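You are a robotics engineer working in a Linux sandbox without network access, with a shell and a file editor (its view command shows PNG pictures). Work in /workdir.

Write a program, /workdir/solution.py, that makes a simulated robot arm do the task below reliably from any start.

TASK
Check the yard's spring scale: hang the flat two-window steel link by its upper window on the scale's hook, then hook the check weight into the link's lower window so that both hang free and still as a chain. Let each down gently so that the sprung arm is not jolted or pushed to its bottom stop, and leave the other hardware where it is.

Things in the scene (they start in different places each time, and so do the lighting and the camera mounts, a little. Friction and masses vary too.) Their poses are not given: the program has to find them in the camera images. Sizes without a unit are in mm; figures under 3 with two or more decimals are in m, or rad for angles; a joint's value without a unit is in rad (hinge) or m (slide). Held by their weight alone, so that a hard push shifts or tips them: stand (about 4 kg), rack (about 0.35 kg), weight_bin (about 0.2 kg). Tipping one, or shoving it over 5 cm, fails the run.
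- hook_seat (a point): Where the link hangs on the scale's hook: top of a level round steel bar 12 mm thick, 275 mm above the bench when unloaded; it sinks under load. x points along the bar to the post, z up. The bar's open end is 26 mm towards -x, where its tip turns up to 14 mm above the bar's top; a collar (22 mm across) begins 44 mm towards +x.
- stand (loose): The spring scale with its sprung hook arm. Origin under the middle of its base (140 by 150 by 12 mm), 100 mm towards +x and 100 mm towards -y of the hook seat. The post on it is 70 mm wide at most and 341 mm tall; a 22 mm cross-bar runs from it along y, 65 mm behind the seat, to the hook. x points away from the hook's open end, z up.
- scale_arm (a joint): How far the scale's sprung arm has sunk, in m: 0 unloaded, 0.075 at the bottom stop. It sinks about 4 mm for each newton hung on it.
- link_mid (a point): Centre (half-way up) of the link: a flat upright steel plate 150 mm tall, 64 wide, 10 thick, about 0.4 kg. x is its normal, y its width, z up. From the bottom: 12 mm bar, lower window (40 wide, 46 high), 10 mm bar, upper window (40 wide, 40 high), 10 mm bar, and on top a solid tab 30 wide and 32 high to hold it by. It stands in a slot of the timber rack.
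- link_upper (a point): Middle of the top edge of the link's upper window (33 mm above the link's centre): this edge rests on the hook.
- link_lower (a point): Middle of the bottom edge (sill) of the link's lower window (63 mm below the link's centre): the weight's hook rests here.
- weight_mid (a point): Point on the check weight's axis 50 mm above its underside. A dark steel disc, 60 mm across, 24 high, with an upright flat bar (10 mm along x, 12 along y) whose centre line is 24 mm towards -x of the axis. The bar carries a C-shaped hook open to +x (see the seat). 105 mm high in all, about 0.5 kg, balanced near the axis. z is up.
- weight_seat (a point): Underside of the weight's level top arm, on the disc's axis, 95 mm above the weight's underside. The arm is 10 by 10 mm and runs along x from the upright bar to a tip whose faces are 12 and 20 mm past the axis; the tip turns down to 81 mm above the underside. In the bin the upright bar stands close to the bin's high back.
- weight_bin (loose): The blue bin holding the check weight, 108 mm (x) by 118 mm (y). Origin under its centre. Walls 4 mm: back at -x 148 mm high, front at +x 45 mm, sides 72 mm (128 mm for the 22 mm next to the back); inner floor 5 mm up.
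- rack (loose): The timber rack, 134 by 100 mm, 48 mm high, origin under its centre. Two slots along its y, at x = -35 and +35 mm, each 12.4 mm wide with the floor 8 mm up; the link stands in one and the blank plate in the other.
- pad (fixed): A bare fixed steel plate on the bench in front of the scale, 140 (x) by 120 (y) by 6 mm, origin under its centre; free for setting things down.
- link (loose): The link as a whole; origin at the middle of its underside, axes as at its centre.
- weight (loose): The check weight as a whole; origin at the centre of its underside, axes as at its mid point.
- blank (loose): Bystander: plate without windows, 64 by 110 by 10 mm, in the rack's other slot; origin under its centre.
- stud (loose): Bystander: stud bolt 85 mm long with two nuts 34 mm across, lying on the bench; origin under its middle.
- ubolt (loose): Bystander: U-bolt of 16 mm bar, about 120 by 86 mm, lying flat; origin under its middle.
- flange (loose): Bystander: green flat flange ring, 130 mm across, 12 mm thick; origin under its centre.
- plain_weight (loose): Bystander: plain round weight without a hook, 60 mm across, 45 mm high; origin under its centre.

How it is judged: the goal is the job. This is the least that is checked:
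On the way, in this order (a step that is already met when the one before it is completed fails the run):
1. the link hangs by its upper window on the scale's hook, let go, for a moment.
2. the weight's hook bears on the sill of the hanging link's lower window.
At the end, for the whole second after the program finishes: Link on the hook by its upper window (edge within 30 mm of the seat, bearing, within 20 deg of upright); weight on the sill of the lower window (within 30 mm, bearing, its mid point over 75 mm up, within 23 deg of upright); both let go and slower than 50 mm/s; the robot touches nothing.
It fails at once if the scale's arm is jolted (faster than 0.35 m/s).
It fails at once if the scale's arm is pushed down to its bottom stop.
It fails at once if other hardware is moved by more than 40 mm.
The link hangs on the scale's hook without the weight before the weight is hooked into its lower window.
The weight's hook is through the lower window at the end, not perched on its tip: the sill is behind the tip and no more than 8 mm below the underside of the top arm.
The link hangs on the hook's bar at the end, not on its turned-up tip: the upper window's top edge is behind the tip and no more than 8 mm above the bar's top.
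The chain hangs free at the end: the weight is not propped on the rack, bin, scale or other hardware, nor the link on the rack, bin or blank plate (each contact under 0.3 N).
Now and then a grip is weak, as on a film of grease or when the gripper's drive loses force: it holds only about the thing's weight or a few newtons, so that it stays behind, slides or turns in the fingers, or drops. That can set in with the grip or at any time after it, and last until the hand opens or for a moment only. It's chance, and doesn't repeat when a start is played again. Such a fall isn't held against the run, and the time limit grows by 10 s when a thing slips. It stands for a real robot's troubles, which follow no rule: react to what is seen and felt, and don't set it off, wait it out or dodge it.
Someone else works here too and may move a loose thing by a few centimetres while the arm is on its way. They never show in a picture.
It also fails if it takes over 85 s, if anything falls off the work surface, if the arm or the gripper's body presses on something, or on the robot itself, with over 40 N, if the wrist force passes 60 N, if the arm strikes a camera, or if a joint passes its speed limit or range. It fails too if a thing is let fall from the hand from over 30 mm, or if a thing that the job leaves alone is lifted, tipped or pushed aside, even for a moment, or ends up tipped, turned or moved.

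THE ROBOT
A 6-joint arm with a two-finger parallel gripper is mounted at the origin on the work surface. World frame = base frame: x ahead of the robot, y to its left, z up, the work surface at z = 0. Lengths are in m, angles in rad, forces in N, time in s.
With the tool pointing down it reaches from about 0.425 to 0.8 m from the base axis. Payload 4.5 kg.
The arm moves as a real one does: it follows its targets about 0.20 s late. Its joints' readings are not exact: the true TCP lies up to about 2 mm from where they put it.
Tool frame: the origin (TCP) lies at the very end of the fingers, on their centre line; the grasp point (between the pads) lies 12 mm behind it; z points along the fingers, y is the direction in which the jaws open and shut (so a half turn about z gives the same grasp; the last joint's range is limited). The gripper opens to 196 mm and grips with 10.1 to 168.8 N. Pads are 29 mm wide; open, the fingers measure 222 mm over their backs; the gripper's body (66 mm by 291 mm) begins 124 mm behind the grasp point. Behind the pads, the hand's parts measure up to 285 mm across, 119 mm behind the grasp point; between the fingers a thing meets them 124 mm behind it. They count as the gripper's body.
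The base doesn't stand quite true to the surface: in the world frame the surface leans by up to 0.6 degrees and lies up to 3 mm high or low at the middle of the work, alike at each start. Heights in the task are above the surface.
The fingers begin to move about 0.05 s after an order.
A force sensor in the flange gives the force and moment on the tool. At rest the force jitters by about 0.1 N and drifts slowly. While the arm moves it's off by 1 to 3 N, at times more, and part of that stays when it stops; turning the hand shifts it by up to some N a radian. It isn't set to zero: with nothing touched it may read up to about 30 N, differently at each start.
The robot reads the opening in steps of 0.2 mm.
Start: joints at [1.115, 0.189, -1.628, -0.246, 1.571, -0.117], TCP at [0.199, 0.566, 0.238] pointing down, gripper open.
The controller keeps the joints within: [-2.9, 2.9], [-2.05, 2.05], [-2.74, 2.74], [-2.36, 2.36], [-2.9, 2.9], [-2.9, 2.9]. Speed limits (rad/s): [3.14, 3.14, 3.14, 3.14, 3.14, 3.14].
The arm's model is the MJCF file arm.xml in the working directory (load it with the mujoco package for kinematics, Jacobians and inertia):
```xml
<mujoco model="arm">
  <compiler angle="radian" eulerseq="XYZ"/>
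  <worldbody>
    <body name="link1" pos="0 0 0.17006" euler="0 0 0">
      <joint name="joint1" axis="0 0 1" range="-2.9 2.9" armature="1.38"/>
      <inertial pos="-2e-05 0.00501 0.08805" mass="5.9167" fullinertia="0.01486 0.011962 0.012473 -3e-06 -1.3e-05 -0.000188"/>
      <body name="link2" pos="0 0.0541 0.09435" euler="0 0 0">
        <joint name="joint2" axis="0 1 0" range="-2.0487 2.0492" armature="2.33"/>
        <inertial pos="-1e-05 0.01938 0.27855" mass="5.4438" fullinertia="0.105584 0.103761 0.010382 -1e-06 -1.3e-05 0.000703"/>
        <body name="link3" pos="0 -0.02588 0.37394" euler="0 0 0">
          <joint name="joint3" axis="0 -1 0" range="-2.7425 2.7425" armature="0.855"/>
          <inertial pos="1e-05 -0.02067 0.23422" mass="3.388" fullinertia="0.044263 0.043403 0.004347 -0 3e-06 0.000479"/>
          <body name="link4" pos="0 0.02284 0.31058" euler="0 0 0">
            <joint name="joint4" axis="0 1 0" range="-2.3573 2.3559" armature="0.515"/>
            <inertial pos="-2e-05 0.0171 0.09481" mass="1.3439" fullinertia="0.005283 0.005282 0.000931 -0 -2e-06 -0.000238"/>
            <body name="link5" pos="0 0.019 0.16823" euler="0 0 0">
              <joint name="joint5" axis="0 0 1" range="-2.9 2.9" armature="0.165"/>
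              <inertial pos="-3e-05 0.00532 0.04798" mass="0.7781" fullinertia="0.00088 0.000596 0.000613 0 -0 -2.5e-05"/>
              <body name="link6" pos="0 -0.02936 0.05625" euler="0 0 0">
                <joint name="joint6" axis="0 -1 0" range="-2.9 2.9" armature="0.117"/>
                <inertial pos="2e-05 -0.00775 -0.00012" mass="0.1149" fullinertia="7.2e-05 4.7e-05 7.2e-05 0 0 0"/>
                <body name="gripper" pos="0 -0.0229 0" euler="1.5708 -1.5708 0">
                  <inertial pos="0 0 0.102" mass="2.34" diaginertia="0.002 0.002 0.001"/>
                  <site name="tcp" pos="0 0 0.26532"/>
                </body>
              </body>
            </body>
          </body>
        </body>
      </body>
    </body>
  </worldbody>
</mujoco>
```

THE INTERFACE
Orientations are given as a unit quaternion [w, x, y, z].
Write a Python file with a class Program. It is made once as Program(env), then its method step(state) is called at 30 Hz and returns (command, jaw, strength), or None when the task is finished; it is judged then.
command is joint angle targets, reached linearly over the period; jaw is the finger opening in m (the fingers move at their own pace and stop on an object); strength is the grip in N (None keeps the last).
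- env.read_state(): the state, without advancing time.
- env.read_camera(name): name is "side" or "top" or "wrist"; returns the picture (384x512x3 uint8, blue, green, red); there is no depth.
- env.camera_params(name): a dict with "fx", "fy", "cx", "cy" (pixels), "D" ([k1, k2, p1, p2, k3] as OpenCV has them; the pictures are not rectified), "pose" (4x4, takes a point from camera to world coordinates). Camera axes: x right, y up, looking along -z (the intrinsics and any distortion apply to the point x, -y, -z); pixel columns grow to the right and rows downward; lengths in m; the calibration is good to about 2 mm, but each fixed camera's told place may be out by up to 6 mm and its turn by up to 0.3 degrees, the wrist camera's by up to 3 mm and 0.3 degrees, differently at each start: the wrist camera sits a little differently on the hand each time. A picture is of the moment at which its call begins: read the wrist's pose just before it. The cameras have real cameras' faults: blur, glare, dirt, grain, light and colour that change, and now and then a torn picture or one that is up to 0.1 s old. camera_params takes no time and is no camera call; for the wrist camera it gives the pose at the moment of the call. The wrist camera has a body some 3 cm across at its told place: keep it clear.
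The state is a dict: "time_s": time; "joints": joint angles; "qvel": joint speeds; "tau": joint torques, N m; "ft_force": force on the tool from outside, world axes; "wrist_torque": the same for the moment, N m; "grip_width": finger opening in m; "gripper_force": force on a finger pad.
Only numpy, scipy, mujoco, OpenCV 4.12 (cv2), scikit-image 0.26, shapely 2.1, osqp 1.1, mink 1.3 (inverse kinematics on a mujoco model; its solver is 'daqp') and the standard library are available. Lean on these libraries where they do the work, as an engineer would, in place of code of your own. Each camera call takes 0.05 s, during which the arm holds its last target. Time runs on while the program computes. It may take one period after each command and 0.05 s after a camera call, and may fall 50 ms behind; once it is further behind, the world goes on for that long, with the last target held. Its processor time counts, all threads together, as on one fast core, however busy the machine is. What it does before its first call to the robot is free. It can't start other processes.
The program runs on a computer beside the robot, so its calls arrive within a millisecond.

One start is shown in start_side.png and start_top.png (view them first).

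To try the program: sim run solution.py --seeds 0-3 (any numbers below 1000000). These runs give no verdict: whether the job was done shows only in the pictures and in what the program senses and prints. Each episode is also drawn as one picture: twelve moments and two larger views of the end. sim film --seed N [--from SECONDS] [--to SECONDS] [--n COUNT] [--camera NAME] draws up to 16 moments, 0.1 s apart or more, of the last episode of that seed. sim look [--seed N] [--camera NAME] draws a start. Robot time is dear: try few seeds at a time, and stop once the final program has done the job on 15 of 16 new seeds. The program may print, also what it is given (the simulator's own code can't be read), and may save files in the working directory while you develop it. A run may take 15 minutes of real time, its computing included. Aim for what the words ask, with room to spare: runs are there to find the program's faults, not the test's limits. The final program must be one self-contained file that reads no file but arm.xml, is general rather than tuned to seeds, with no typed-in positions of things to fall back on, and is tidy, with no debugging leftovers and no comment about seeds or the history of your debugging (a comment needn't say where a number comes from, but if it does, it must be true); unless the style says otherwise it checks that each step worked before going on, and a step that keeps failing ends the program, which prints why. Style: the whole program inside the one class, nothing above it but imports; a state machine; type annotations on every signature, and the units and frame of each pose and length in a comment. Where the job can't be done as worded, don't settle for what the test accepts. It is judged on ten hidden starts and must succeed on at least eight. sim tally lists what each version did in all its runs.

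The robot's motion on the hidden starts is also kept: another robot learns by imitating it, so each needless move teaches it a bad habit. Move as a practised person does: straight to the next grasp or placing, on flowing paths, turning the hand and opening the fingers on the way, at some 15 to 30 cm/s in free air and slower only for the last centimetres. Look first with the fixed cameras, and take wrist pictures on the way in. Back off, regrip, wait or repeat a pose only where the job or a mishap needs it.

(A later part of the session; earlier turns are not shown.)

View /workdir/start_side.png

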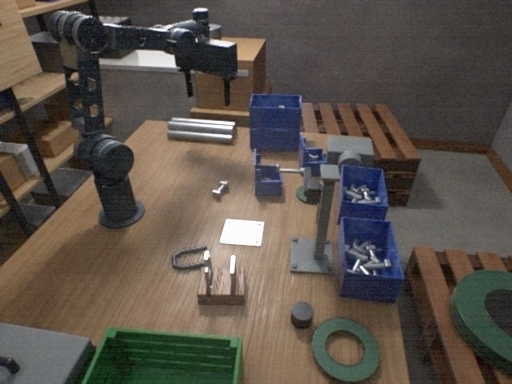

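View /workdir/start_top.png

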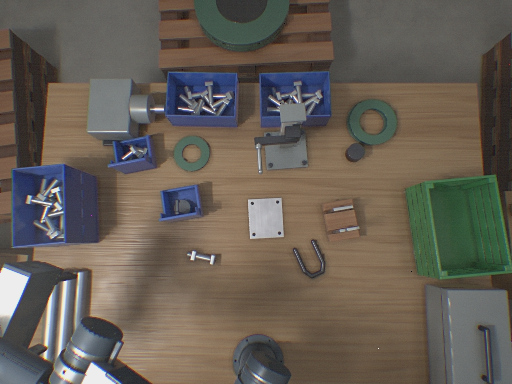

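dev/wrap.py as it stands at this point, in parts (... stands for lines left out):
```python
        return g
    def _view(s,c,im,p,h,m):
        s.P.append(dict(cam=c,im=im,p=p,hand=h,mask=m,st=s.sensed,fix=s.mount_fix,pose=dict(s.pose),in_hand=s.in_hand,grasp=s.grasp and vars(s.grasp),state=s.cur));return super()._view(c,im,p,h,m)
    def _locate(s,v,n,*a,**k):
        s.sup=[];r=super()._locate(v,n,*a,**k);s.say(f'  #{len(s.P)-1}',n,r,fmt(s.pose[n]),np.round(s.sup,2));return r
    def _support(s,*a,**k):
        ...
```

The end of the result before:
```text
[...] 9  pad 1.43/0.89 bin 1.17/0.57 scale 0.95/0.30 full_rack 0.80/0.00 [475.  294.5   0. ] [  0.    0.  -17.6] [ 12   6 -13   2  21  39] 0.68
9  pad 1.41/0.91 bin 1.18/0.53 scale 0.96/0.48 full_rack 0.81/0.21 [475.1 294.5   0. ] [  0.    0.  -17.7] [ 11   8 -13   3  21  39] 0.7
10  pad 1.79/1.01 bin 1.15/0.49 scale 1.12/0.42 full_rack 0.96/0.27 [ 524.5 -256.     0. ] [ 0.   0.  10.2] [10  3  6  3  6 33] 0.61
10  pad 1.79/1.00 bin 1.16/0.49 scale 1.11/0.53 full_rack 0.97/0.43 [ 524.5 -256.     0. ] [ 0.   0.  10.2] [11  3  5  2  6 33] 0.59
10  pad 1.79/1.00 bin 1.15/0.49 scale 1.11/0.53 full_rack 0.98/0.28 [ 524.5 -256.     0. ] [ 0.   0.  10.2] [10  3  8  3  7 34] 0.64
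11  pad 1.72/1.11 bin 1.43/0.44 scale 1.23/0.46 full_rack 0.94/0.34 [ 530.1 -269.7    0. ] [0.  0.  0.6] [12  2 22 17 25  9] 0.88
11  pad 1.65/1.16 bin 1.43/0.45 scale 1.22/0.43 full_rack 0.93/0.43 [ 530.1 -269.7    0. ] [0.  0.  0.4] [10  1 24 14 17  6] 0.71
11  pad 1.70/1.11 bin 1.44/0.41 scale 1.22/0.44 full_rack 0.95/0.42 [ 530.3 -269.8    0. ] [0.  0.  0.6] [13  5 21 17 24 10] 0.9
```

```bash
cd /workdir/dev; python - <<'E'
from ed import *
rep("import Rotation, Slerp","import Rotation")
rep("from collections import deque","from collections import Counter, deque")
rep('''    TURNS = np.linspace(-0.27, 0.27, 7)

''','')
rep('''    SEEN = 0.45  # least edge support of a thing that counts as found
''','''    SEEN = 0.40  # least edge support of a thing that counts as found
    TURNS = np.linspace(-0.27, 0.27, 7)  # headings tried about a thing's last known one, rad
''')
rep("0.045, 0.008  #","0.045, 0.01  #")
rep('''    SINK = {"link": 0.016, "weight": 0.020}  # how far each lowers the scale's arm, m
''','''    SPRING = 250.0  # of the scale's arm, N/m
    LOAD = {"link": 3.9, "weight": 4.9}  # N
''')
rep('''width=0.012, opening=0.030)
''','''width=0.012, opening=0.030)
    # Pinches by the top end of a thing that lies on its back or face.
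    PINCH = {"link": SimpleNamespace(thing="link", x=0.002, z=0.150, lean=np.pi / 2, width=0.030, opening=0.056),
             "weight": SimpleNamespace(thing="weight", x=-0.008, z=0.104, lean=-np.pi / 2, width=0.010, opening=0.040)}
''')
rep('''        self.jaw, self.strength = self.TAB.opening, self.FIRM
''','''        self.jaw, self.strength = self.TAB.opening, self.FIRM
        self.job = "link"  # the thing to be hung next
''')
method('_run','''
    def _run(self) -> Motion:
        """Run the states until the job is done or one of them keeps failing."""
        states = {"survey": self._survey, "fetch_link": self._fetch_link, "hang_link": self._hang_link,
                  "fetch_weight": self._fetch_weight, "set_down": self._set_down, "regrip": self._regrip,
                  "hook_weight": self._hook_weight, "check_chain": self._check_chain,
                  "recover": self._recover, "seek": self._seek, "pick_up": self._pick_up}
        failures: Counter[str] = Counter()
        self._halt()
        state = "survey"
        while state != "done":
            try:
                state = yield from states[state]()
            except self.Mishap as mishap:
                failures[state] += 1
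                if failures[state] >= self.TRIES:
                    print(f"Giving up, {state} failed {self.TRIES} times: {mishap}.")
                    return
                print(f"{state}: {mishap}.")
                state = "recover"
        print("The link and the weight hang still on the scale.")
''')
method('_survey','''
    def _survey(self) -> State:
        """Find the things with the fixed cameras and calibrate the wrist camera on the fingers."""
        self._calibrate_wrist()
        top, side = self._look("top"), self._look("side")
        for name, shape, height in (("bin", "bin", 0), ("hook", "scale", self.SEAT_HEIGHT), ("pad", "pad", 0)):
            self.pose[name], _ = self._spot(top, side, shape, height)
        self.pose["rack"], rack_from_side = self._spot(top, side, "full_rack", 0)
        vote = self._slot_vote(top, self.pose["rack"]) + self._slot_vote(side, rack_from_side)
        self.pose["link"] = self.pose["rack"] @ self._frame(np.copysign(0.035, vote), 0, self.SLOT_FLOOR)
        self.pose["weight"] = self._raised(self.pose["bin"], self.BIN_FLOOR)
        yield from self._tick()
        return "fetch_link"
''')
method('_fetch_link','''
    def _fetch_link(self) -> State:
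        """Take the link by its tab and draw it out of the rack."""
        yield from self._pick(self._fitting(self.TAB), 0.085, 0.045, self._see_racked_link)
        yield from self._move(self._raised(self.lead, 0.055), self.BRISK)
        return "hang_link"
''')
method('_hang_link','''
    def _hang_link(self) -> State:
        """Pass the upper window over the hook's tip and let the link down on the bar."""
        def link_at(back: float, up: float) -> np.ndarray:
            """TCP pose (world) that holds the link `back` m before and `up` m above where it meets the bar."""
            return self._carrying(self.pose["hook"] @ self._frame(-0.003 - back, 0, up - self.LINK_EDGE))

        yield from self._climb(link_at(0.08, 0), 0.27)
        yield from self._hang(link_at, 0.08, 0.052, 0.021, self._see_hook, self.FAST)
        yield from self._withdraw(0.06, 0.025)
        if not any(self._see_hanging(self._look("wrist"), "link", 0.01) for _ in range(3)):
            raise self.Mishap("the link is not on the hook")
        self.job = "weight"
        return "fetch_weight"
''')
method('_fetch_weight','''
    def _fetch_weight(self) -> State:
        """Take the weight by its top arm and lift it out of the bin, away from the walls."""
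        yield from self._pick(self.ARM, 0.115, 0.075, self._see_binned_weight)
        lifted = self._raised(self.pose["weight"], 0.095)
        lifted[:2, 3] = (lifted[:2, 3] + 2 * self.pose["bin"][:2, 3]) / 3
        yield from self._move(self._raised(self.lead, 0.008), self.SLOW)
        yield from self._move(self._carrying(lifted @ self._frame(0.015)), self.BRISK)
        return "set_down"
''')
method('_set_down','''
    def _set_down(self) -> State:
        """Stand the weight on the pad."""
        over = self._raised(self._pad_hand(), 0.09)
        if np.linalg.norm((over - self.lead)[:2, 3]) > 0.07:
            yield from self._move(over, self.FAST, short=0.07)
        yield from self._move(self._raised(over, -0.06), self.FAST)
        view = self._look("wrist")
        self._check_grip(view)
        self._locate(view, "pad", self._level("pad", 0), (0.016, 0.016), [0])
        self._guard()
        yield from self._move(self._raised(self._pad_hand(), 0.003), self.SLOW)
        yield from self._settle(0.004)
        yield from self._touch_down()
        yield from self._release()
        return "regrip"
''')
method('_regrip','''
    def _regrip(self) -> State:
        """Slide the open fingers back along the weight and take it by its upright bar."""
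        left = self.pose["weight"]
        height = left[2, 3] - 0.03 * abs(left[2, 0])  # of the disc's lowest point, world, m
        self.pose["weight"] = self._level("weight", height)
        for _ in range(self.TRIES):
            yield from self._move(self._gripping(self.BAR), self.SLOW)
            yield from self._settle(0.004)
            if self._locate(self._look("wrist"), "weight", self.pose["weight"], (0.014, 0.008), self.TURNS[2:-2]):
                self.pose["weight"] = self._level("weight", height)
                if self._near(self._gripping(self.BAR), self.lead, 0.004, 0.12):
                    yield from self._close(self.BAR)
                    yield from self._move(self._raised(self.lead, 0.02), self.BRISK)
                    return "hook_weight"
        raise self.Mishap("the weight is not where it was put down")
''')
method('_hook_weight','''
    def _hook_weight(self) -> State:
        """Pass the weight's tip through the lower window and let the weight down on the sill."""
        def weight_at(back: float, up: float) -> np.ndarray:
            """TCP pose (world) that holds the weight `back` m before and `up` m above where it meets the sill."""
            return self._carrying(self._under_link() @ self._frame(-back, 0, up))

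        yield from self._hang(weight_at, 0.075, 0.045, 0.025,
                              lambda view: self._see_hanging(view, "link", 0.05), self.BRISK)
        yield from self._withdraw(0.065, 0.015)
        return "check_chain"
''')
method('_check_chain','''
    def _check_chain(self) -> State:
        """Watch the weight until it hangs still under the link."""
        yield from self._settle(0.003)
        track: deque[np.ndarray] = deque(maxlen=3)  # time (s) and x, y (world, m) of the disc's top
        misses = 0
        for _ in range(80):
            if self._see_hanging(self._look("wrist"), "weight", 0.02):
                track.append(np.r_[self.sensed["time_s"], self._apply(self.pose["weight"], np.array([0, 0, 0.024]))[:2]])
                steps = np.diff(track, axis=0)
                if len(steps) == 2 and (np.hypot(steps[:, 1], steps[:, 2]) < 0.02 * steps[:, 0]).all():
                    return "done"
                misses = 0
            elif (misses := misses + 1) > self.TRIES:
                raise self.Mishap("the weight does not hang under the link")
            yield from self._tick(3)
        raise self.Mishap("the chain keeps swinging")

    def _recover(self) -> State:
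        """After a mishap, carry on with what is in the hand, or back the empty hand off for a look."""
        self.tare = None
        if "link" not in self.pose:
            yield from self._tick(3)
            return "survey"
        if self.grasp:
            return "hang_link" if self.job == "link" else "set_down"
        self.jaw = max(self.jaw, (self.TAB if self.job == "link" else self.ARM).opening)
        ahead, aside, _ = self._apply(np.linalg.inv(self.pose["hook"]), self.lead[:3, 3])  # hook frame, m
        if ahead > -0.09 and abs(aside) < 0.1:
            yield from self._withdraw(ahead + 0.09, 0.015)
        yield from self._move(self._raised(self.lead, max(0.0, 0.21 - self.lead[2, 3])), self.BRISK)
        return "seek"

    def _seek(self) -> State:
        """Look where the thing in work has got to, about the place where it was last known."""
        x, y = self.pose[self.job][:2, 3]  # world, m
        lookout = self._frame(x, y, max(0.21, self.lead[2, 3]), np.pi, -0.1, self._yaw(self.lead))
        for back in (0.045, 0.075, 0.105):
            if self._clearance(lookout @ self._frame(-back)) > 0.03:
                break
        yield from self._move(lookout @ self._frame(-back), self.BRISK)
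        yield from self._settle()
        return self._find_lost(self._look("wrist"))

    def _pick_up(self) -> State:
        """Pick a fallen thing off the bench; one that lies is pinched loosely, so that it swings upright."""
        def see(view: SimpleNamespace) -> bool:
            return self._locate(view, self.job, self.pose[self.job], (0.04, 0.04), self.TURNS, 0.03)

        if self.pose[self.job][2, 2] > 0.7:
            yield from self._pick(self._fitting(self.TAB if self.job == "link" else self.ARM), 0.085, 0.045, see)
            yield from self._move(self._raised(self.lead, 0.04), self.BRISK)
        else:
            yield from self._pick(self._fitting(self.PINCH[self.job]), 0.10, 0.06, see, self.LOOSE)
            yield from self._swing_upright()
        return "hang_link" if self.job == "link" else "set_down"
''')
rep('''              see: Callable[[SimpleNamespace], bool]) -> Motion:
        """Come down''','''              see: Callable[[SimpleNamespace], bool], strength: float = FIRM) -> Motion:
        """Come down''')
rep('''        yield from self._settle(0.003)
        yield from self._close(grasp)
''','''        yield from self._settle(0.003)
        yield from self._close(grasp, strength)

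    def _hang(self, hand_at: Callable[[float, float], np.ndarray], far: float, near: float, entry: float,
              see: Callable[[SimpleNamespace], bool], speed: float) -> Motion:
        """Thread the held thing on, lower it until the scale's spring carries it, and let go.

        hand_at(back, up): TCP pose (world) short of the first touch; far, near: stand-offs for looking;
        entry: height at which the tip is in the middle of the window; all in m.
        """
        def see_both(view: SimpleNamespace) -> bool:
            if self._check_grip(view) and self.job == "weight":
                raise self.Mishap("the weight moved in the fingers")
            return see(view)

        yield from self._home_in(lambda back: hand_at(back, entry), far, near, see_both, speed)
        load = self.LOAD[self.job]
        try:
            self._guard()
            yield from self._move(hand_at(0, entry), self.SLOW)
            yield from self._move(hand_at(0, 0.004), self.GENTLE)
            free = np.median(self.lifts)
            yield from self._move(hand_at(0, -load / self.SPRING), self.GENTLE)
            for _ in range(2):
                yield from self._settle()
                borne = np.mean(list(self.lifts)[-3:]) - free
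                if borne > 0.6 * load:
                    break
                yield from self._move(self._raised(self.lead, -min(0.01, (load - borne) / self.SPRING)), self.GENTLE)
            else:
                raise self.Mishap(f"the scale does not take the {self.job}'s load")
        except self.Mishap:
            self.tare = None
            if self.grasp:
                yield from self._move(self._raised(self.lead, (hand_at(0, entry) - self.lead)[2, 3]), self.SLOW)
                yield from self._move(hand_at(far, entry), self.SLOW)
            raise
        yield from self._release()

    def _swing_upright(self) -> Motion:
        """Raise a pinched thing about its foot as one raises a ladder, lift it and tighten the grip."""
        foot = self.pose[self.job][:3, 3]  # world, m
        start, reach = self.lead, self.lead[:3, 3] - foot
        for angle in np.linspace(0.2, 1.4, 7):
            shift = reach * (np.cos(angle) - 1) + (0, 0, np.linalg.norm(reach) * np.sin(angle))
            yield from self._move(self._frame(*shift) @ start, self.BRISK)
        yield from self._move(self._raised(self.lead, 0.025), self.SLOW)
        yield from self._settle()
        self.strength = self.FIRM
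        yield from self._tick(4)
        hand = self._hand()
        pivot = self._apply(hand @ self.in_hand, self._pivot())  # world, m
        hanging = self._frame(*pivot, yaw=self._yaw(hand @ self.in_hand)) @ self._frame(*-self._pivot())
        self.in_hand = np.linalg.inv(hand) @ hanging
        self._check_grip(self._look("wrist"))
''')
rep("        self.sensed: dict = {}\n","        self.lifts: deque[float] = deque(maxlen=10)  # recent upward wrist forces, N\n        self.sensed: dict = {}\n")
rep('''            if self.grasp and self.sensed["grip_width"] < self.grasp.width - 0.005:
                thing, self.grasp = self.grasp.thing, None
                raise self.Mishap(f"the {thing} slipped out of the fingers")''','''            self.lifts.append(self.sensed["ft_force"][2])
            if self.grasp and self.sensed["grip_width"] < self.grasp.width - 0.005:
                self.pose[self.job], self.grasp = self._hand() @ self.in_hand, None
                raise self.Mishap(f"the {self.job} slipped out of the fingers")''')
method('_pad_spot','''
    def _pad_hand(self) -> np.ndarray:
        """TCP pose (world) that stands the held weight on the pad's far half, facing the link.

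        The weight is turned aside only as far as the arm needs to reach the leaning grasp there.
        """
        point = self._apply(self.pose["pad"], np.array([0.032, 0, self.PAD_TOP]))  # world, m
        lean = np.arctan2(self.in_hand[2, 0], self.in_hand[0, 0])
        tilt = lean - np.clip(lean, 0, self.BAR.lean)  # left to the weight if it has turned in the fingers
        for turn in (0, 0.2, 0.4, 0.6, 0.8):
            spot = self._frame(*point, yaw=self._yaw(self.pose["hook"]) + turn)
            if self._reachable(self._gripping(self.BAR, spot)):
                break
        return self._carrying(spot @ self._frame(z=0.03 * abs(np.sin(tilt)), pitch=tilt))

    def _under_link(self) -> np.ndarray:
        """Pose (world) of the weight with its arm on the sill, were the link hanging plumb."""
        edge = self._apply(self.pose["link"], np.array([0, 0, self.LINK_EDGE]))  # world, m
        drop = self.LINK_EDGE - self.LINK_SILL + self.WEIGHT_SEAT
        return self._frame(*edge, yaw=self._yaw(self.pose["link"])) @ self._frame(0.001, 0, -drop)

    def _fitting(self, grasp: SimpleNamespace) -> SimpleNamespace:
        """The grasp, leant as little as is needed to be within reach and clear of the scale and the bin."""
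        for extra in (0, 0.15, 0.3, -0.15, -0.3, 0.5, -0.5):
            leant = SimpleNamespace(**{**vars(grasp), "lean": grasp.lean + extra})
            if self._clearance(self._gripping(leant)) > 0.015 and self._reachable(self._gripping(leant)):
                return leant
        raise self.Mishap(f"the hand cannot get at the {grasp.thing}")

    def _clearance(self, hand: np.ndarray) -> float:
        """Gap (m) between the scale or the bin and the hand, its camera and its wrist at a TCP pose (world)."""
        boxes = np.vstack([self._hand_boxes(self.jaw),  # tool frame, m
                           [[(0.03, 0.095), (-0.02, 0.02), (-0.27, -0.228)],
                            [(-0.045, 0.045), (-0.045, 0.045), (-0.38, -0.235)]]])
        points = np.vstack([self._apply(np.linalg.inv(hand) @ self.pose[name], self.shapes[shape].points)
                            for name, shape in (("hook", "scale"), ("bin", "bin"))])[:, None]
        return float(np.linalg.norm(points - np.clip(points, boxes[..., 0], boxes[..., 1]), axis=2).min())

    def _pivot(self) -> np.ndarray:
        """Middle of the pads' contact with the held thing, in the thing's frame, m."""
        points = self.shapes["tab" if self.job == "link" else "weight"].points
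        x, _, z = self._apply(self.in_hand, points).T
        gap = np.maximum(np.abs(x) - 0.0145, z)
        return points[gap <= max(0.0, gap.min())].mean(0) * (1, 0, 1)
''')
rep('''    def _climb(''','''    def _withdraw(self, back: float, up: float) -> Motion:
        """Draw the hand away from the scale along its hook, by `back` m and `up` m."""
        yield from self._move(self._frame(*-back * self.pose["hook"][:2, 0], up) @ self.lead, self.BRISK)

    def _climb(''')
rep("joints = self._solve(pose, 70)","joints = self._solve(pose, 20, 0.25)")
rep("self._solve(self.lead, 3)","self._solve(self.lead, 3, 0.025)")
rep('''rounds: int) -> np.ndarray:
        """Joint angles (rad) for a TCP pose (world), starting from the last solution."""''','''rounds: int, stride: float) -> np.ndarray:
        """Joint angles (rad) for a TCP pose (world), at most `stride` rad a round from the last solution."""''')
rep("min(1.0, 0.025 / (","min(1.0, stride / (")
# vision
rep('''        span: half-widths along world x and y, m; cell''','''        span: half-widths along and across its heading, m; cell''')
rep('''        span: half-widths along world x and y, m; turns''','''        span: half-widths along and across its heading, m; turns''')
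rep('''        dx, dy = np.meshgrid(*(np.arange(-s, s + cell / 2, cell) for s in span), indexing="ij")
''','''        grid = np.meshgrid(*(np.arange(-s, s + cell / 2, cell) for s in span), indexing="ij")
        dx, dy = np.tensordot(self._frame(yaw=self._yaw(guess))[:2, :2], grid, 1)  # world, m
''')
rep('''        return float(np.arctan2(-pose[0, 1], pose[1, 1]))''','''        return float(np.arctan2(-pose[0, 1], pose[1, 1]))''')
rep("np.pi, -0.1, self._yaw(self.lead))","np.pi, -0.1, self._yaw(self.lead) + np.pi)")
rep('''        """A world pose part of the way between two, linear in radius, bearing and height about the base."""
        a, b = (np.array([np.hypot(*p[:2, 3]), np.arctan2(p[1, 3], p[0, 3]), p[2, 3]]) for p in (start, end))
        radius, bearing, height = a + share * (b - a)
        pose = cls._frame(radius * np.cos(bearing), radius * np.sin(bearing), height)
        pose[:3, :3] = Slerp([0, 1], Rotation.from_matrix([start[:3, :3], end[:3, :3]]))(share).as_matrix()
        return pose
''','''        """A TCP pose (world) part of the way between two: round the base, never through the wrist's stop."""
        ends = []
        for pose in (start, end):
            bearing = np.arctan2(pose[1, 3], pose[0, 3])
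            radial = cls._frame(yaw=-bearing) @ pose @ cls._frame(roll=np.pi)
            ends.append(np.r_[bearing, radial[:3, 3], Rotation.from_matrix(radial[:3, :3]).as_euler("xyz")])
        bearing, *rest = ends[0] + share * (ends[1] - ends[0])
        return cls._frame(yaw=bearing) @ cls._frame(*rest) @ cls._frame(roll=np.pi)
''')
rep('''    def _locate(''','''    def _spot(self, top: SimpleNamespace, side: SimpleNamespace, shape: str,
              height: float) -> tuple[np.ndarray, np.ndarray]:
        """Search the bench for a shape at a height (m) and strike it from the top view.

        Returns its world pose as the top camera has it and as the side camera has it.
        """
        middle = self._frame(0.58, 0, height)  # of the area within the arm's reach, world
        ranked = []
        for _, pose in self._search(top, shape, middle, (0.18, 0.40), 0.005, np.radians(np.arange(-30, 31, 6)), 6):
            pose = self._refine(top, shape, pose, (0.005, 0.005, 0, 0, 0, 0.07), reaches=(2, 1, 1))
            for score, other in self._search(side, shape, pose, (0.016, 0.016), 0.002, [0], 1):
                ranked.append((self._support(top, shape, pose) + score, pose, other))
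        score, pose, other = max(ranked, key=lambda entry: entry[0], default=(0, middle, middle))
        if score < self.SEEN:
            raise self.Mishap(f"the fixed cameras do not show the {shape}")
        taken = self._project(top, self._apply(pose, self.shapes[shape].points))
        cv2.fillConvexPoly(top.soft, cv2.convexHull(taken.round().astype(np.int32)), (0, 0))
        return pose, other

    def _slot_vote(self, view: SimpleNamespace, rack: np.ndarray) -> float:
        """Positive if the link seems to stand in the +x slot of the rack (world pose), the blank in the other."""
        vote = 0.0
        for (shape, sign), slot in product((("link", 1), ("tab", 1), ("blank", -1)), (1, -1)):
            guess = rack @ self._frame(0.035 * slot, 0, self.SLOT_FLOOR)
            for score, _ in self._search(view, shape, guess, (0.0015, 0.018), 0.0015, [0], 1):
                vote += sign * slot * score
        return vote

    def _locate(''')
method('_locate','''
    def _match(self, view: SimpleNamespace, shape: str, guess: np.ndarray, span: Sequence[float],
               turns: Sequence[float], tilt: float = 0.0, behind: Sequence[str] = ()) -> tuple[float, np.ndarray]:
        """Support and world pose of a shape's best fit about guess (world).

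        span: half-widths along and across its heading, m; turns: headings to try, rad; tilt: its likely lean, rad.
        """
        up = np.abs(guess[2, :3])
        slack = np.r_[0.004 - 0.002 * up, np.maximum(tilt, 0.06 * up)]
        cell = max(0.002, min(span) / 45)  # m
        poses = [pose for _, pose in self._search(view, shape, guess, span, cell, turns, 3, behind)]
        poses = [self._refine(view, shape, pose, slack, behind) for pose in poses + [guess]]
        return max(((self._support(view, shape, pose, behind), pose) for pose in poses), key=lambda fit: fit[0])

    def _locate(self, view: SimpleNamespace, name: str, guess: np.ndarray, span: Sequence[float],
                turns: Sequence[float], tilt: float = 0.0, behind: Sequence[str] = ()) -> bool:
        """Look for a thing as _match does, and note its pose if it is there."""
        support, pose = self._match(view, name, guess, span, turns, tilt, behind)
        if support >= self.SEEN:
            self.pose[name] = pose
        return support >= self.SEEN
''')
method('_see_racked_link','''
    def _see_racked_link(self, view: SimpleNamespace) -> bool:
        """Look for the link standing in either slot of the rack."""
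        guess = self._level("link", self.SLOT_FLOOR)
        return self._locate(view, "link", guess, (0.08, 0.06), self.TURNS, 0.01, ["rack"])
''')
method('_see_hook','''
    def _see_hook(self, view: SimpleNamespace) -> bool:
        """Look for the scale as a whole, then closely at its hook."""
        _, guess = self._match(view, "scale", self._level("hook", self.SEAT_HEIGHT), (0.06, 0.06), self.TURNS)
        guess[2, 3] = self.SEAT_HEIGHT
        return self._locate(view, "hook", guess, (0.004, 0.004), [0])
''')
method('_see_binned_weight','''
    def _see_binned_weight(self, view: SimpleNamespace) -> bool:
        """Look for the bin, then for the weight standing in it."""
        return (self._locate(view, "bin", self._level("bin", 0), (0.06, 0.06), self.TURNS)
                and self._locate(view, "weight", self._raised(self.pose["bin"], self.BIN_FLOOR), (0.026, 0.03),
                                 np.linspace(-0.45, 0.45, 11), behind=["bin"]))
''')
method('_see_hung_link','''
    def _hanging(self, name: str) -> np.ndarray:
        """Pose (world) in which the link or the weight should hang once it has been let go."""
        if name == "link":
            touch = self.pose["hook"] @ self._frame(-0.003, 0, -self.LINK_EDGE)
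        else:
            touch = self._under_link()
        return self._raised(touch, -self.LOAD[name] / self.SPRING)

    def _see_hanging(self, view: SimpleNamespace, name: str, span: float) -> bool:
        """Look for the link or the weight within `span` m of where it should hang."""
        return self._locate(view, name, self._hanging(name), (span, span), self.TURNS[1:-1], 0.03)

    def _find_lost(self, view: SimpleNamespace) -> str:
        """Note the likeliest resting pose of the thing in work; returns the state that goes on from there."""
        name = self.job
        holder, floor, fetch, onward = (("rack", self.SLOT_FLOOR, "fetch_link", "fetch_weight") if name == "link"
                                        else ("bin", self.BIN_FLOOR, "fetch_weight", "check_chain"))
        last = self.pose[name][:2, 3]  # world, m
        fits = [(0.0, self.pose[name], "seek")]
        if np.linalg.norm(last - self.pose[holder][:2, 3]) < 0.1:
            fits.append((*self._match(view, name, self._level(name, floor), (0.08, 0.06), self.TURNS, 0.01, [holder]),
                         fetch))
        if np.linalg.norm(last - self.pose["hook"][:2, 3]) < 0.05:
            fits.append((*self._match(view, name, self._hanging(name), (0.02, 0.02), self.TURNS, 0.05), onward))
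        if max(fit[0] for fit in fits) < self.SEEN + 0.1:
            lying = self._level(name, 0.006 if name == "link" else 0.03) @ self._frame(pitch=self.PINCH[name].lean)
            for guess in [lying] if name == "link" else [lying, self._level(name, 0.003)]:
                fits.append((*self._match(view, name, guess, (0.16, 0.16), np.radians(np.arange(0, 360, 5)), 0.05),
                             "pick_up"))
        support, pose, state = max(fits, key=lambda fit: fit[0])
        if support < self.SEEN:
            raise self.Mishap(f"the {name} is nowhere to be seen")
        self.pose[name] = pose
        if state == "fetch_weight":
            self.job = "weight"
        return state

    def _check_grip(self, view: SimpleNamespace) -> bool:
        """Whether the held thing has slid or turned between the pads; if so its new seat is noted."""
        believed = view.hand @ self.in_hand
        slack = (0.0015, 0.0005, 0.004, 0.003, 0.04, 0.003)
        pose = self._refine(view, self.job, believed, slack)
        support = self._support(view, self.job, pose)
        if support < self.SEEN + 0.1:
            pivot = self._pivot()
            tries = [self._raised(believed @ self._frame(*pivot, pitch=turn) @ self._frame(*-pivot), -slide)
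                     for turn, slide in product(np.linspace(-0.6, 0.6, 31), (0, 0.007, 0.014))]
            for guess in sorted(tries, key=lambda p: -self._support(view, self.job, p))[:4]:
                guess = self._refine(view, self.job, guess, slack)
                if (score := self._support(view, self.job, guess)) > support + 0.1:
                    pose, support = guess, score
        if support < self.SEEN or self._near(pose, believed, 0.005, 0.07):
            return False
        self.in_hand = np.linalg.inv(view.hand) @ pose
        return True
''')
s=open('wrap.py').read()
a=s.index("    def _locate");b=s.index("    def step")
s=s[:a]+'''    def _match(s,v,n,*a,**k):
        s.sup=[];r=super()._match(v,n,*a,**k);s.say(f'  #{len(s.P)-1}',n,'%.2f'%r[0],fmt(r[1]),np.round(s.sup,2));return r
    def _support(s,v,n,T,*a,**k):
        r=super()._support(v,n,T,*a,**k)
        if hasattr(s,'sup'):
            if not s.sup: s.first=T
            s.sup.append(r)
        return r
    def _check_grip(s,v):
        s.sup=[];b=v.hand@s.in_hand;r=super()._check_grip(v);s.say(f'  #{len(s.P)-1} grip',r,'%.2f'%s.sup[0],fmt(np.linalg.inv(b)@s.first),np.round(s.sup[1:][-4:],2),fmt(np.linalg.inv(b)@v.hand@s.in_hand) if r else '');return r
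'''+s[b:]
open('wrap.py','w').write(s)
E
cd ..; dev/go.sh 0 2 6; for s in 0 2 6; do python dev/ld.py $s log; done
```

```text
seed 0: ran (38.73 s, 2.3 s of it while the program computed)
  peaks : {'wrist_N': 9.51, 'joint_speed': 0.36}
  printed:
    hang_link: the link is not on the hook.
    hook_weight: the weight slipped out of the fingers.
    set_down: the hand met something.
    set_down: the weight slipped out of the fingers.
    The link and the weight hang still on the scale.
seed 0 drawn, picture: /workdir/pics/film_16_0.png
seed 2: ran (30.18 s, 4.7 s of it while the program computed)
  peaks : {'wrist_N': 7.77, 'joint_speed': 0.43}
  printed:
    check_chain: the weight does not hang under the link.
    pick_up: the hand cannot get at the weight.
    pick_up: the hand cannot get at the weight.
    pick_up: the hand cannot get at the weight.
    Giving up, pick_up failed 4 times: the hand cannot get at the weight.
seed 2 drawn, picture: /workdir/pics/film_17_2.png
seed 6: ran (29.78 s, 4.68 s of it while the program computed)
  peaks : {'wrist_N': 7.68, 'joint_speed': 0.36}
  printed:
    hang_link: the link is not on the hook.
    fetch_weight: the wrist camera does not show the target.
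    pick_up: the hand cannot get at the weight.
    pick_up: the hand cannot get at the weight.
    pick_up: the fingers missed the weight.
    Giving up, pick_up failed 4 times: the hand cannot get at the weight.
seed 6 drawn, picture: /workdir/pics/film_18_6.png
  0.00 == survey
  0.68 == fetch_link
  2.24   #3 link 0.56 [564.3 239.8   7.8] [  0.3   0.3 -19.8] [0.54 0.3  0.11 0.56]
  3.06   #4 link 0.62 [562.9 243.2   8.4] [  0.3   0.3 -19.3] [0.62 0.2  0.26 0.58]
  4.71 == hang_link
  5.71   #5 grip False 0.73 [0.4 0.4 2.7] [-0.1  0.  -0.1] [] 
  5.71   #5 scale 0.48 [652.   -9.2 276. ] [  0.    0.  -13.5] [0.48 0.26 0.33 0.47]
  5.71   #5 hook 0.32 [652.   -9.7 274.8] [  0.   0. -15.] [0.32 0.32]
  5.83   #6 grip False 0.67 [0.2 0.3 2.2] [-0.1  0.  -0.1] [] 
  5.83   #6 scale 0.56 [651.8  -6.9 273.9] [  0.    0.  -13.3] [0.56 0.46 0.2  0.56]
  5.83   #6 hook 0.37 [652.   -9.4 274.4] [  0.   0. -15.] [0.37 0.22]
  5.94   #7 grip False 0.66 [0.1 0.3 3.4] [-0.   0.2 -0. ] [] 
  5.94   #7 scale 0.65 [651.9  -6.3 273.4] [  0.    0.  -13.5] [0.43 0.55 0.65 0.64]
  5.94   #7 hook 0.37 [646.5  -7.7 274.3] [  0.    0.  -13.7] [0.37 0.24]
  6.06   #8 grip False 0.63 [0.1 0.3 3.5] [-0.   0.2 -0. ] [] 
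  6.06   #8 scale 0.64 [651.9  -7.9 274.7] [  0.    0.  -13.8] [0.64 0.47 0.2  0.64]
  6.06   #8 hook 0.51 [651.8  -8.2 273.7] [  0.    0.  -14.4] [0.51 0.51]
  6.51   #9 grip False 0.62 [-0.   0.   3.2] [-0.   0.2 -0. ] [] 
  6.51   #9 scale 0.71 [652.2  -7.  276.3] [  0.    0.  -13.9] [0.67 0.6  0.54 0.71]
  6.51   #9 hook 0.69 [652.8  -7.4 274.6] [  0.    0.  -13.7] [0.68 0.69]
  9.03   #10 link 0.32 [649.2  -6.7 150.6] [ -0.4   0.4 -14.3] [0.32 0.22 0.14 0.32]
  9.07   #11 link 0.34 [649.1  -6.3 150.7] [ -0.4   0.5 -14.3] [0.34 0.2  0.14 0.34]
  9.12   #12 link 0.32 [649.1  -6.4 150.2] [ -0.4   0.5 -14.4] [0.32 0.23 0.18 0.32]
  9.12 !! the link is not on the hook
  9.12 == recover
  9.38 == seek
 10.28   #13 link 0.53 [649.1  -7.  150.7] [ -0.7   0.8 -11.6] [0.51 0.4  0.29 0.53]
 10.28 == fetch_weight
 11.36   #14 bin 0.73 [ 508.5 -254.7   -0.4] [  0.    0.  -13.6] [0.73 0.52 0.34 0.7 ]
 11.36   #14 weight 0.75 [ 496.7 -232.6    3.9] [  0.   0. -10.] [0.75 0.3  0.74 0.12]
 12.18   #15 bin 0.73 [ 508.8 -253.4    1.7] [  0.    0.  -13.1] [0.73 0.41 0.38 0.72]
 12.18   #15 weight 0.70 [ 496.6 -232.9    3.9] [ 0.   0.  -8.3] [ 0.7   0.27  0.68 -0.02]
 14.29 == set_down
 15.29   #16 grip False 0.69 [ 0.7  0.2 -1.8] [-0.  -0.1 -0. ] [] 
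 15.29   #16 pad 0.79 [489.6  34.6   0.7] [0. 0. 4.] [0.79 0.16 0.11 0.79]
 16.74 == regrip
 17.61   #17 weight 0.56 [523.   37.1   3.1] [  0.    0.  -11.9] [0.56 0.13 0.14 0.56]
 18.09 == hook_weight
 18.59 !! the weight slipped out of the fingers
 18.59 == recover
 18.89 == seek
 19.82   #18 weight 0.40 [532.5 169.4  31. ] [-82.5 -84.6 -27.3] [0.4  0.35 0.34 0.05]
 19.82   #18 weight 0.68 [523.   36.5   1.1] [ 0.2 -0.4 -9. ] [0.68 0.66 0.51 0.13]
 19.82 == pick_up
 20.93   #19 weight 0.67 [523.   36.5   0.5] [ 0.2 -0.5 -8.8] [0.67 0.52 0.65 0.67]
 21.68   #20 weight 0.80 [522.6  36.1   1.2] [  0.6  -0.4 -10.6] [0.8  0.75 0.5  0.8 ]
 23.20 == set_down
 23.27   #21 grip False 0.63 [0.6 0.3 0.3] [-0.   0.3  0. ] [] 
 23.27   #21 pad 0.90 [489.7  32.6   1.7] [0.  0.  4.2] [0.9  0.5  0.46 0.9 ]
 23.62 !! the hand met something
 23.62 == recover
 23.62 == set_down
 23.65 !! the weight slipped out of the fingers
 23.65 == recover
 24.18 == seek
 25.12   #22 weight 0.48 [534.1 169.2  30.8] [-78.2 -83.9 -31.8] [0.48 0.41 0.34 0.02]
 25.12   #22 weight 0.67 [522.2  36.    1.2] [ 0.2 -0.5 -9.5] [0.67 0.63 0.66 0.67]
 25.12 == pick_up
 26.18   #23 weight 0.69 [522.3  35.9   0.1] [ 0.2 -0.7 -9.4] [0.69 0.65 0.67 0.69]
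 26.93   #24 weight 0.80 [521.7  35.6   1.1] [  0.6  -0.4 -11.2] [0.8  0.71 0.51 0.8 ]
 28.45 == set_down
 28.48   #25 grip False 0.65 [-0.9  0.3  0.6] [-0.   0.5  0. ] [] 
 28.48   #25 pad 0.90 [489.8  32.6   1.6] [0.  0.  4.1] [0.9  0.54 0.44 0.9 ]
 30.63 == regrip
 31.50   #26 weight 0.57 [523.   35.2   1.4] [  0.    0.  -12.1] [0.57 0.16 0.15 0.57]
 31.98 == hook_weight
 32.58   #27 grip False 0.70 [-0.9  0.5  1.4] [ 0.   0.7 -0. ] [] 
 32.58   #27 link 0.29 [614.6 -41.3 151.2] [  1.2  -0.6 -13.7] [0.17 0.24 0.29 0.  ]
 32.70   #28 grip False 0.72 [-0.9  0.6  1.1] [ 0.1  0.7 -0. ] [] 
 32.70   #28 link 0.30 [652.7  -8.  151.7] [ -0.2  -2.3 -13.8] [0.18 0.23 0.21 0.3 ]
 32.82   #29 grip False 0.73 [-1.1  0.6  1.8] [ 0.1  0.7 -0. ] [] 
 32.82   #29 link 0.55 [652.3  -7.7 151. ] [ -0.2  -1.7 -13.7] [0.55 0.23 0.26 0.51]
 33.30   #30 grip False 0.77 [-1.1  0.6  1.8] [ 0.1  0.8 -0. ] [] 
 33.30   #30 link 0.61 [650.7  -7.3 153.4] [ -0.4   0.3 -13.8] [0.61 0.32 0.28 0.58]
 36.62 == check_chain
 37.08   #31 weight 0.50 [648.8  -4.6  50.3] [ -0.    1.9 -13.9] [0.5  0.28 0.17 0.43]
 37.23   #32 weight 0.44 [651.5  -5.3  49.2] [ -0.1   0.7 -13.9] [0.44 0.17 0.19 0.43]
 37.38   #33 weight 0.46 [651.9  -5.4  49.9] [ -0.1   0.4 -14. ] [0.46 0.2  0.19 0.46]
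  0.00 == survey
  0.67 == fetch_link
  2.13   #3 link 0.55 [538.  279.9   7.5] [ -0.   -0.1 -13.3] [0.49 0.39 0.3  0.55]
  2.95   #4 link 0.66 [533.  283.3   8.2] [  0.2   1.2 -13.6] [0.66 0.3  0.26 0.46]
  4.60 == hang_link
  5.73   #5 grip False 0.71 [ 1.7  0.2 -1.9] [-0.  -1.3 -0. ] [] 
  5.73   #5 scale 0.54 [634.   -9.3 275.2] [  0.    0.  -11.4] [0.54 0.46 0.33 0.5 ]
  5.73   #5 hook 0.41 [632.9  -9.1 275.2] [  0.    0.  -11.6] [0.41 0.41]
  6.15   #6 grip False 0.75 [ 1.4  0.1 -2.1] [-0.  -1.2  0. ] [] 
  6.15   #6 scale 0.74 [633.6  -7.4 273.4] [  0.    0.  -11.4] [0.74 0.53 0.54 0.68]
  6.15   #6 hook 0.66 [634.   -7.8 272.5] [  0.    0.  -11.6] [0.66 0.66]
  8.70   #7 link 0.47 [630.8  -6.  148.4] [  0.3   0.4 -11.1] [0.47 0.12 0.09 0.47]
  8.70 == fetch_weight
  9.78   #8 bin 0.73 [ 489.6 -268.4    1. ] [0.  0.  5.1] [0.73 0.37 0.33 0.49]
  9.78   #8 weight 0.74 [ 476.8 -270.1    4.9] [ 0.   0.  -5.5] [0.74 0.59 0.68 0.23]
 10.50   #9 bin 0.74 [ 489.9 -267.7    3.1] [0.  0.  5.4] [0.73 0.44 0.59 0.74]
 10.50   #9 weight 0.65 [ 477.2 -269.4    5.3] [ 0.   0.  -2.5] [0.65 0.65 0.27 0.13]
 12.62 == set_down
 13.65   #10 grip False 0.64 [ 0.5  0.3 -1.6] [-0. -0. -0.] [] 
 13.65   #10 pad 0.79 [484.7  18.4  -0. ] [ 0.   0.  -7.4] [0.79 0.64 0.24 0.49]
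 14.87 == regrip
 15.73   #11 weight 0.58 [517.4  14.4   6.8] [  0.    0.  -13.2] [0.58 0.2  0.17 0.58]
 16.22 == hook_weight
 16.68   #12 grip False 0.78 [-1.2  0.6 -3.5] [-0.1  0.9 -0. ] [] 
 16.68   #12 link 0.30 [596.  -32.4 148.9] [ -2.9  -1.2 -13. ] [0.26 0.24 0.3  0.  ]
 16.80   #13 grip False 0.84 [-1.   0.6 -4. ] [-0.1  0.9 -0. ] [] 
 16.80   #13 link 0.30 [635.3  -6.  150.3] [ -0.2  -1.2 -11.8] [0.22 0.3  0.28 0.15]
 16.92   #14 grip False 0.77 [-1.1  0.7 -3.5] [-0.1  0.9 -0. ] [] 
 16.92   #14 link 0.61 [634.7  -6.  150.2] [  0.2  -2.2 -11.5] [0.61 0.29 0.22 0.34]
 17.40   #15 grip False 0.80 [-1.2  0.7 -3.4] [-0.1  1.  -0. ] [] 
 17.40   #15 link 0.59 [632.8  -6.  152.3] [ -0.1   0.2 -11.7] [0.59 0.18 0.3  0.34]
 20.08 == check_chain
 20.55   #16 weight 0.35 [633.4  -4.8  47.8] [  0.5   0.1 -10.5] [0.33 0.27 0.22 0.35]
 20.70   #17 weight 0.35 [633.   -4.9  48. ] [ 0.2  0.3 -8.9] [0.35 0.23 0.16 0.33]
 20.85   #18 weight 0.35 [630.5  -5.   48.5] [-0.2 -0.8 -9.4] [0.35 0.26 0.15 0.34]
 21.00   #19 weight 0.36 [630.8  -5.   48.6] [-0.2 -1.  -9.3] [0.36 0.26 0.15 0.35]
 21.15   #20 weight 0.36 [630.5  -5.   48.7] [-0.2 -0.7 -9.3] [0.36 0.26 0.15 0.33]
 21.15 !! the weight does not hang under the link
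 21.15 == recover
 21.63 == seek
 22.43   #21 weight 0.26 [634.8  -4.7  49.6] [  2.5   0.5 -24.3] [0.23 0.26 0.26 0.26]
 22.43   #21 weight 0.72 [624.3  -8.8  30.9] [  7.5 -85.1 161.5] [0.72 0.38 0.45 0.02]
 22.43   #21 weight 0.30 [677.4 -15.9   3.2] [  0.3  -0.2 159. ] [0.3  0.28 0.21 0.18]
 22.43 == pick_up
 22.43 !! the hand cannot get at the weight
 22.43 == recover
 23.65 == seek
 24.15   #22 weight 0.32 [635.   -5.6  48.7] [  0.7  -1.5 -13.8] [0.32 0.26 0.22 0.22]
 24.15   #22 weight 0.67 [634.   -6.6  30.7] [  2.1 -83.1 166.4] [0.37 0.67 0.31 0.31]
 24.15   #22 weight 0.36 [632.2  -5.5   1.7] [  0.1  -0.5 -12.8] [0.36 0.36 0.32 0.15]
 24.15 == pick_up
 24.15 !! the hand cannot get at the weight
 24.15 == recover
 25.38 == seek
 26.01   #23 weight 0.20 [633.4  -6.4  48.8] [  0.5  -0.4 -17.4] [0.17 0.14 0.2  0.18]
 26.01   #23 weight 0.65 [622.3  -6.3  30.9] [  8.9 -85.8 159.6] [0.65 0.55 0.64 0.37]
 26.01   #23 weight 0.34 [675.4 -15.    2.9] [ -0.2  -0.3 163.9] [0.34 0.16 0.18 0.28]
 26.01 == pick_up
 26.01 !! the hand cannot get at the weight
 26.01 == recover
 27.28 == seek
 27.82   #24 weight 0.34 [634.8  -5.2  49.1] [  1.3  -0.8 -13.4] [0.34 0.21 0.25 0.34]
 27.82   #24 weight 0.52 [533.2  10.2  29.5] [-170.6  -83.9  -17.3] [0.37 0.49 0.52 0.26]
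 27.82   #24 weight 0.40 [633.9  -4.7   2.8] [  1.3  -0.4 -11. ] [0.4  0.39 0.31 0.29]
 27.82 == pick_up
 27.82 !! the hand cannot get at the weight
  0.00 == survey
  0.70 == fetch_link
  1.97   #3 link 0.65 [505.9 297.1   7.9] [ 0.5  0.1 13.6] [0.65 0.46 0.45 0.31]
  2.82   #4 link 0.72 [504.7 298.7   7.5] [ 0.4 -0.1 14.7] [0.72 0.38 0.35 0.72]
  4.47 == hang_link
  5.70   #5 grip False 0.69 [-0.3  0.1  0.6] [-0.   0.1 -0. ] [] 
  5.70   #5 scale 0.46 [628.6 -15.6 275.8] [ 0.   0.  -4.1] [0.46 0.35 0.28 0.4 ]
  5.70   #5 hook 0.32 [629.  -15.8 275.4] [ 0.   0.  -4.5] [0.32 0.32]
  5.82   #6 grip False 0.68 [-0.3  0.1  0.7] [-0.   0.  -0.1] [] 
  5.82   #6 scale 0.51 [628.1 -15.5 276.5] [ 0.   0.  -3.8] [0.51 0.34 0.3  0.46]
  5.82   #6 hook 0.41 [628.8 -16.2 274.5] [ 0.  0. -4.] [0.41 0.41]
  6.30   #7 grip False 0.70 [0.1 0.1 3.6] [-0.   0.1 -0. ] [] 
  6.30   #7 scale 0.60 [628.3 -14.1 277.3] [ 0.   0.  -3.8] [0.6  0.53 0.4  0.6 ]
  6.30   #7 hook 0.53 [628.4 -14.2 277.4] [ 0.   0.  -3.7] [0.53 0.53]
  9.42   #8 link 0.30 [626.3 -12.2 153.6] [ 0.6  0.4 -4. ] [0.3  0.21 0.23 0.3 ]
  9.47   #9 link 0.30 [626.2 -12.3 153.3] [ 0.4  0.4 -3.7] [0.3  0.22 0.21 0.28]
  9.52   #10 link 0.27 [626.1 -11.  152.7] [ 0.8  0.4 -3.8] [0.26 0.27 0.13 0.21]
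  9.52 !! the link is not on the hook
  9.52 == recover
  9.77 == seek
 10.63   #11 link 0.54 [624.3 -12.7 151.7] [ 0.6  0.9 -4.4] [0.53 0.38 0.42 0.54]
 10.63 == fetch_weight
 11.75   #12 bin 0.70 [ 517.3 -294.7   -0.3] [ 0.   0.  11.3] [0.7  0.28 0.36 0.7 ]
 11.75   #12 weight 0.52 [ 506.3 -311.1    4.4] [0.  0.  2.4] [0.52 0.45 0.35 0.06]
 12.47   #13 bin 0.58 [ 517.9 -294.     2. ] [ 0.   0.  11.7] [0.58 0.45 0.23 0.58]
 12.47   #13 weight 0.36 [ 506.3 -310.8    5.9] [0.  0.  3.6] [0.36 0.13 0.12 0.01]
 12.58   #14 bin 0.60 [ 517.8 -293.8    2.7] [ 0.   0.  11.7] [0.6  0.37 0.44 0.6 ]
 12.58   #14 weight 0.32 [ 506.4 -310.5    6.8] [0.  0.  4.7] [0.32 0.15 0.03 0.01]
 12.70   #15 bin 0.62 [ 517.9 -293.7    2.8] [ 0.   0.  11.7] [0.62 0.48 0.4  0.62]
 12.70   #15 weight 0.26 [ 507.1 -311.3    6.9] [0.  0.  3.3] [0.26 0.09 0.1  0.05]
 12.82   #16 bin 0.62 [ 517.8 -293.8    2.1] [ 0.   0.  11.6] [0.62 0.4  0.47 0.62]
 12.82   #16 weight 0.27 [ 505.8 -311.3    7. ] [0.  0.  2.8] [0.27 0.02 0.13 0.09]
 12.93   #17 bin 0.62 [ 517.8 -293.8    2. ] [ 0.   0.  11.6] [0.62 0.4  0.48 0.62]
 12.93   #17 weight 0.29 [ 506.3 -311.2    6.5] [0.  0.  3.9] [0.29 0.08 0.09 0.06]
 13.05   #18 bin 0.62 [ 517.8 -293.8    2.1] [ 0.   0.  11.5] [0.62 0.41 0.47 0.62]
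 13.05   #18 weight 0.31 [ 506.1 -311.1    6.6] [0.  0.  2.5] [0.31 0.1  0.09 0.05]
 13.17 !! the wrist camera does not show the target
 13.17 == recover
 13.47 == seek
 14.40   #19 weight 0.38 [ 506.1 -310.4    3.5] [ 0.3 -0.1  3.1] [0.38 0.3  0.18 0.38]
 14.40   #19 weight 0.42 [ 548.7 -194.9   29.2] [ -97.4  -82.5 -158.6] [ 0.32  0.34  0.42 -0.07]
 14.40   #19 weight 0.41 [ 506.3 -309.9    1.4] [ 0.7 -0.3  3.3] [0.41 0.31 0.34 0.41]
 14.40 == pick_up
 14.40 !! the hand cannot get at the weight
 14.40 == recover
 15.40 == seek
 16.77   #20 weight 0.60 [ 585.  -225.3   28.4] [-85.4 -85.3  96.3] [0.26 0.6  0.37 0.3 ]
 16.77   #20 weight 0.48 [ 506.  -311.4    2. ] [0.4 0.4 3.3] [0.48 0.34 0.22 0.09]
 16.77 == pick_up
 16.77 !! the hand cannot get at the weight
 16.77 == recover
 17.99 == seek
 18.89   #21 weight 0.24 [ 532.8 -241.2    5. ] [-0.4 -0.  12.7] [0.24 0.23 0.06 0.03]
 18.89   #21 weight 0.63 [ 507.1 -265.7   29.9] [175.4 -89.5 106.1] [0.43 0.41 0.63 0.49]
 18.89   #21 weight 0.45 [ 712.1 -299.9    4.1] [  0.5   1.4 135.9] [0.36 0.45 0.45 0.07]
 18.89 == pick_up
 21.41   #22 weight 0.41 [ 525.1 -254.7   30. ] [163.2 -86.8 118.1] [0.41 0.41 0.39 0.39]
 22.29   #23 weight 0.39 [ 524.3 -258.1   30.1] [169.4 -84.6 112.2] [0.38 0.39 0.33 0.29]
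 22.41   #24 weight 0.41 [ 506.2 -260.9   30.1] [158.  -85.3 123.6] [0.41 0.38 0.38 0.39]
 23.36   #25 weight 0.40 [ 506.8 -262.6   30.3] [165.8 -83.2 115.6] [0.28 0.36 0.27 0.4 ]
 23.48   #26 weight 0.39 [ 481.4 -267.    30.2] [166.3 -84.4 115.7] [0.37 0.39 0.37 0.38]
 23.59   #27 weight 0.38 [ 506.3 -260.9   30.2] [160.1 -85.  121.4] [0.38 0.38 0.38 0.38]
 23.71   #28 weight 0.40 [ 506.3 -260.4   30.1] [158.3 -85.6 123.3] [0.4  0.39 0.4  0.4 ]
 25.19 !! the fingers missed the weight
 25.19 == recover
 26.43 == seek
 27.39   #29 weight 0.13 [ 566.1 -312.     4.1] [  0.5  -0.  -78.5] [ 0.07  0.1   0.13 -0.06]
 27.39   #29 weight 0.42 [ 589.4 -373.6   29.7] [126.4 -85.4 155.2] [0.36 0.28 0.42 0.35]
 27.39   #29 weight 0.20 [ 347.8 -214.2    3.8] [   1.     0.  -124.8] [ 0.17  0.19  0.2  -0.06]
 27.39 == pick_up
 27.39 !! the hand cannot get at the weight
```

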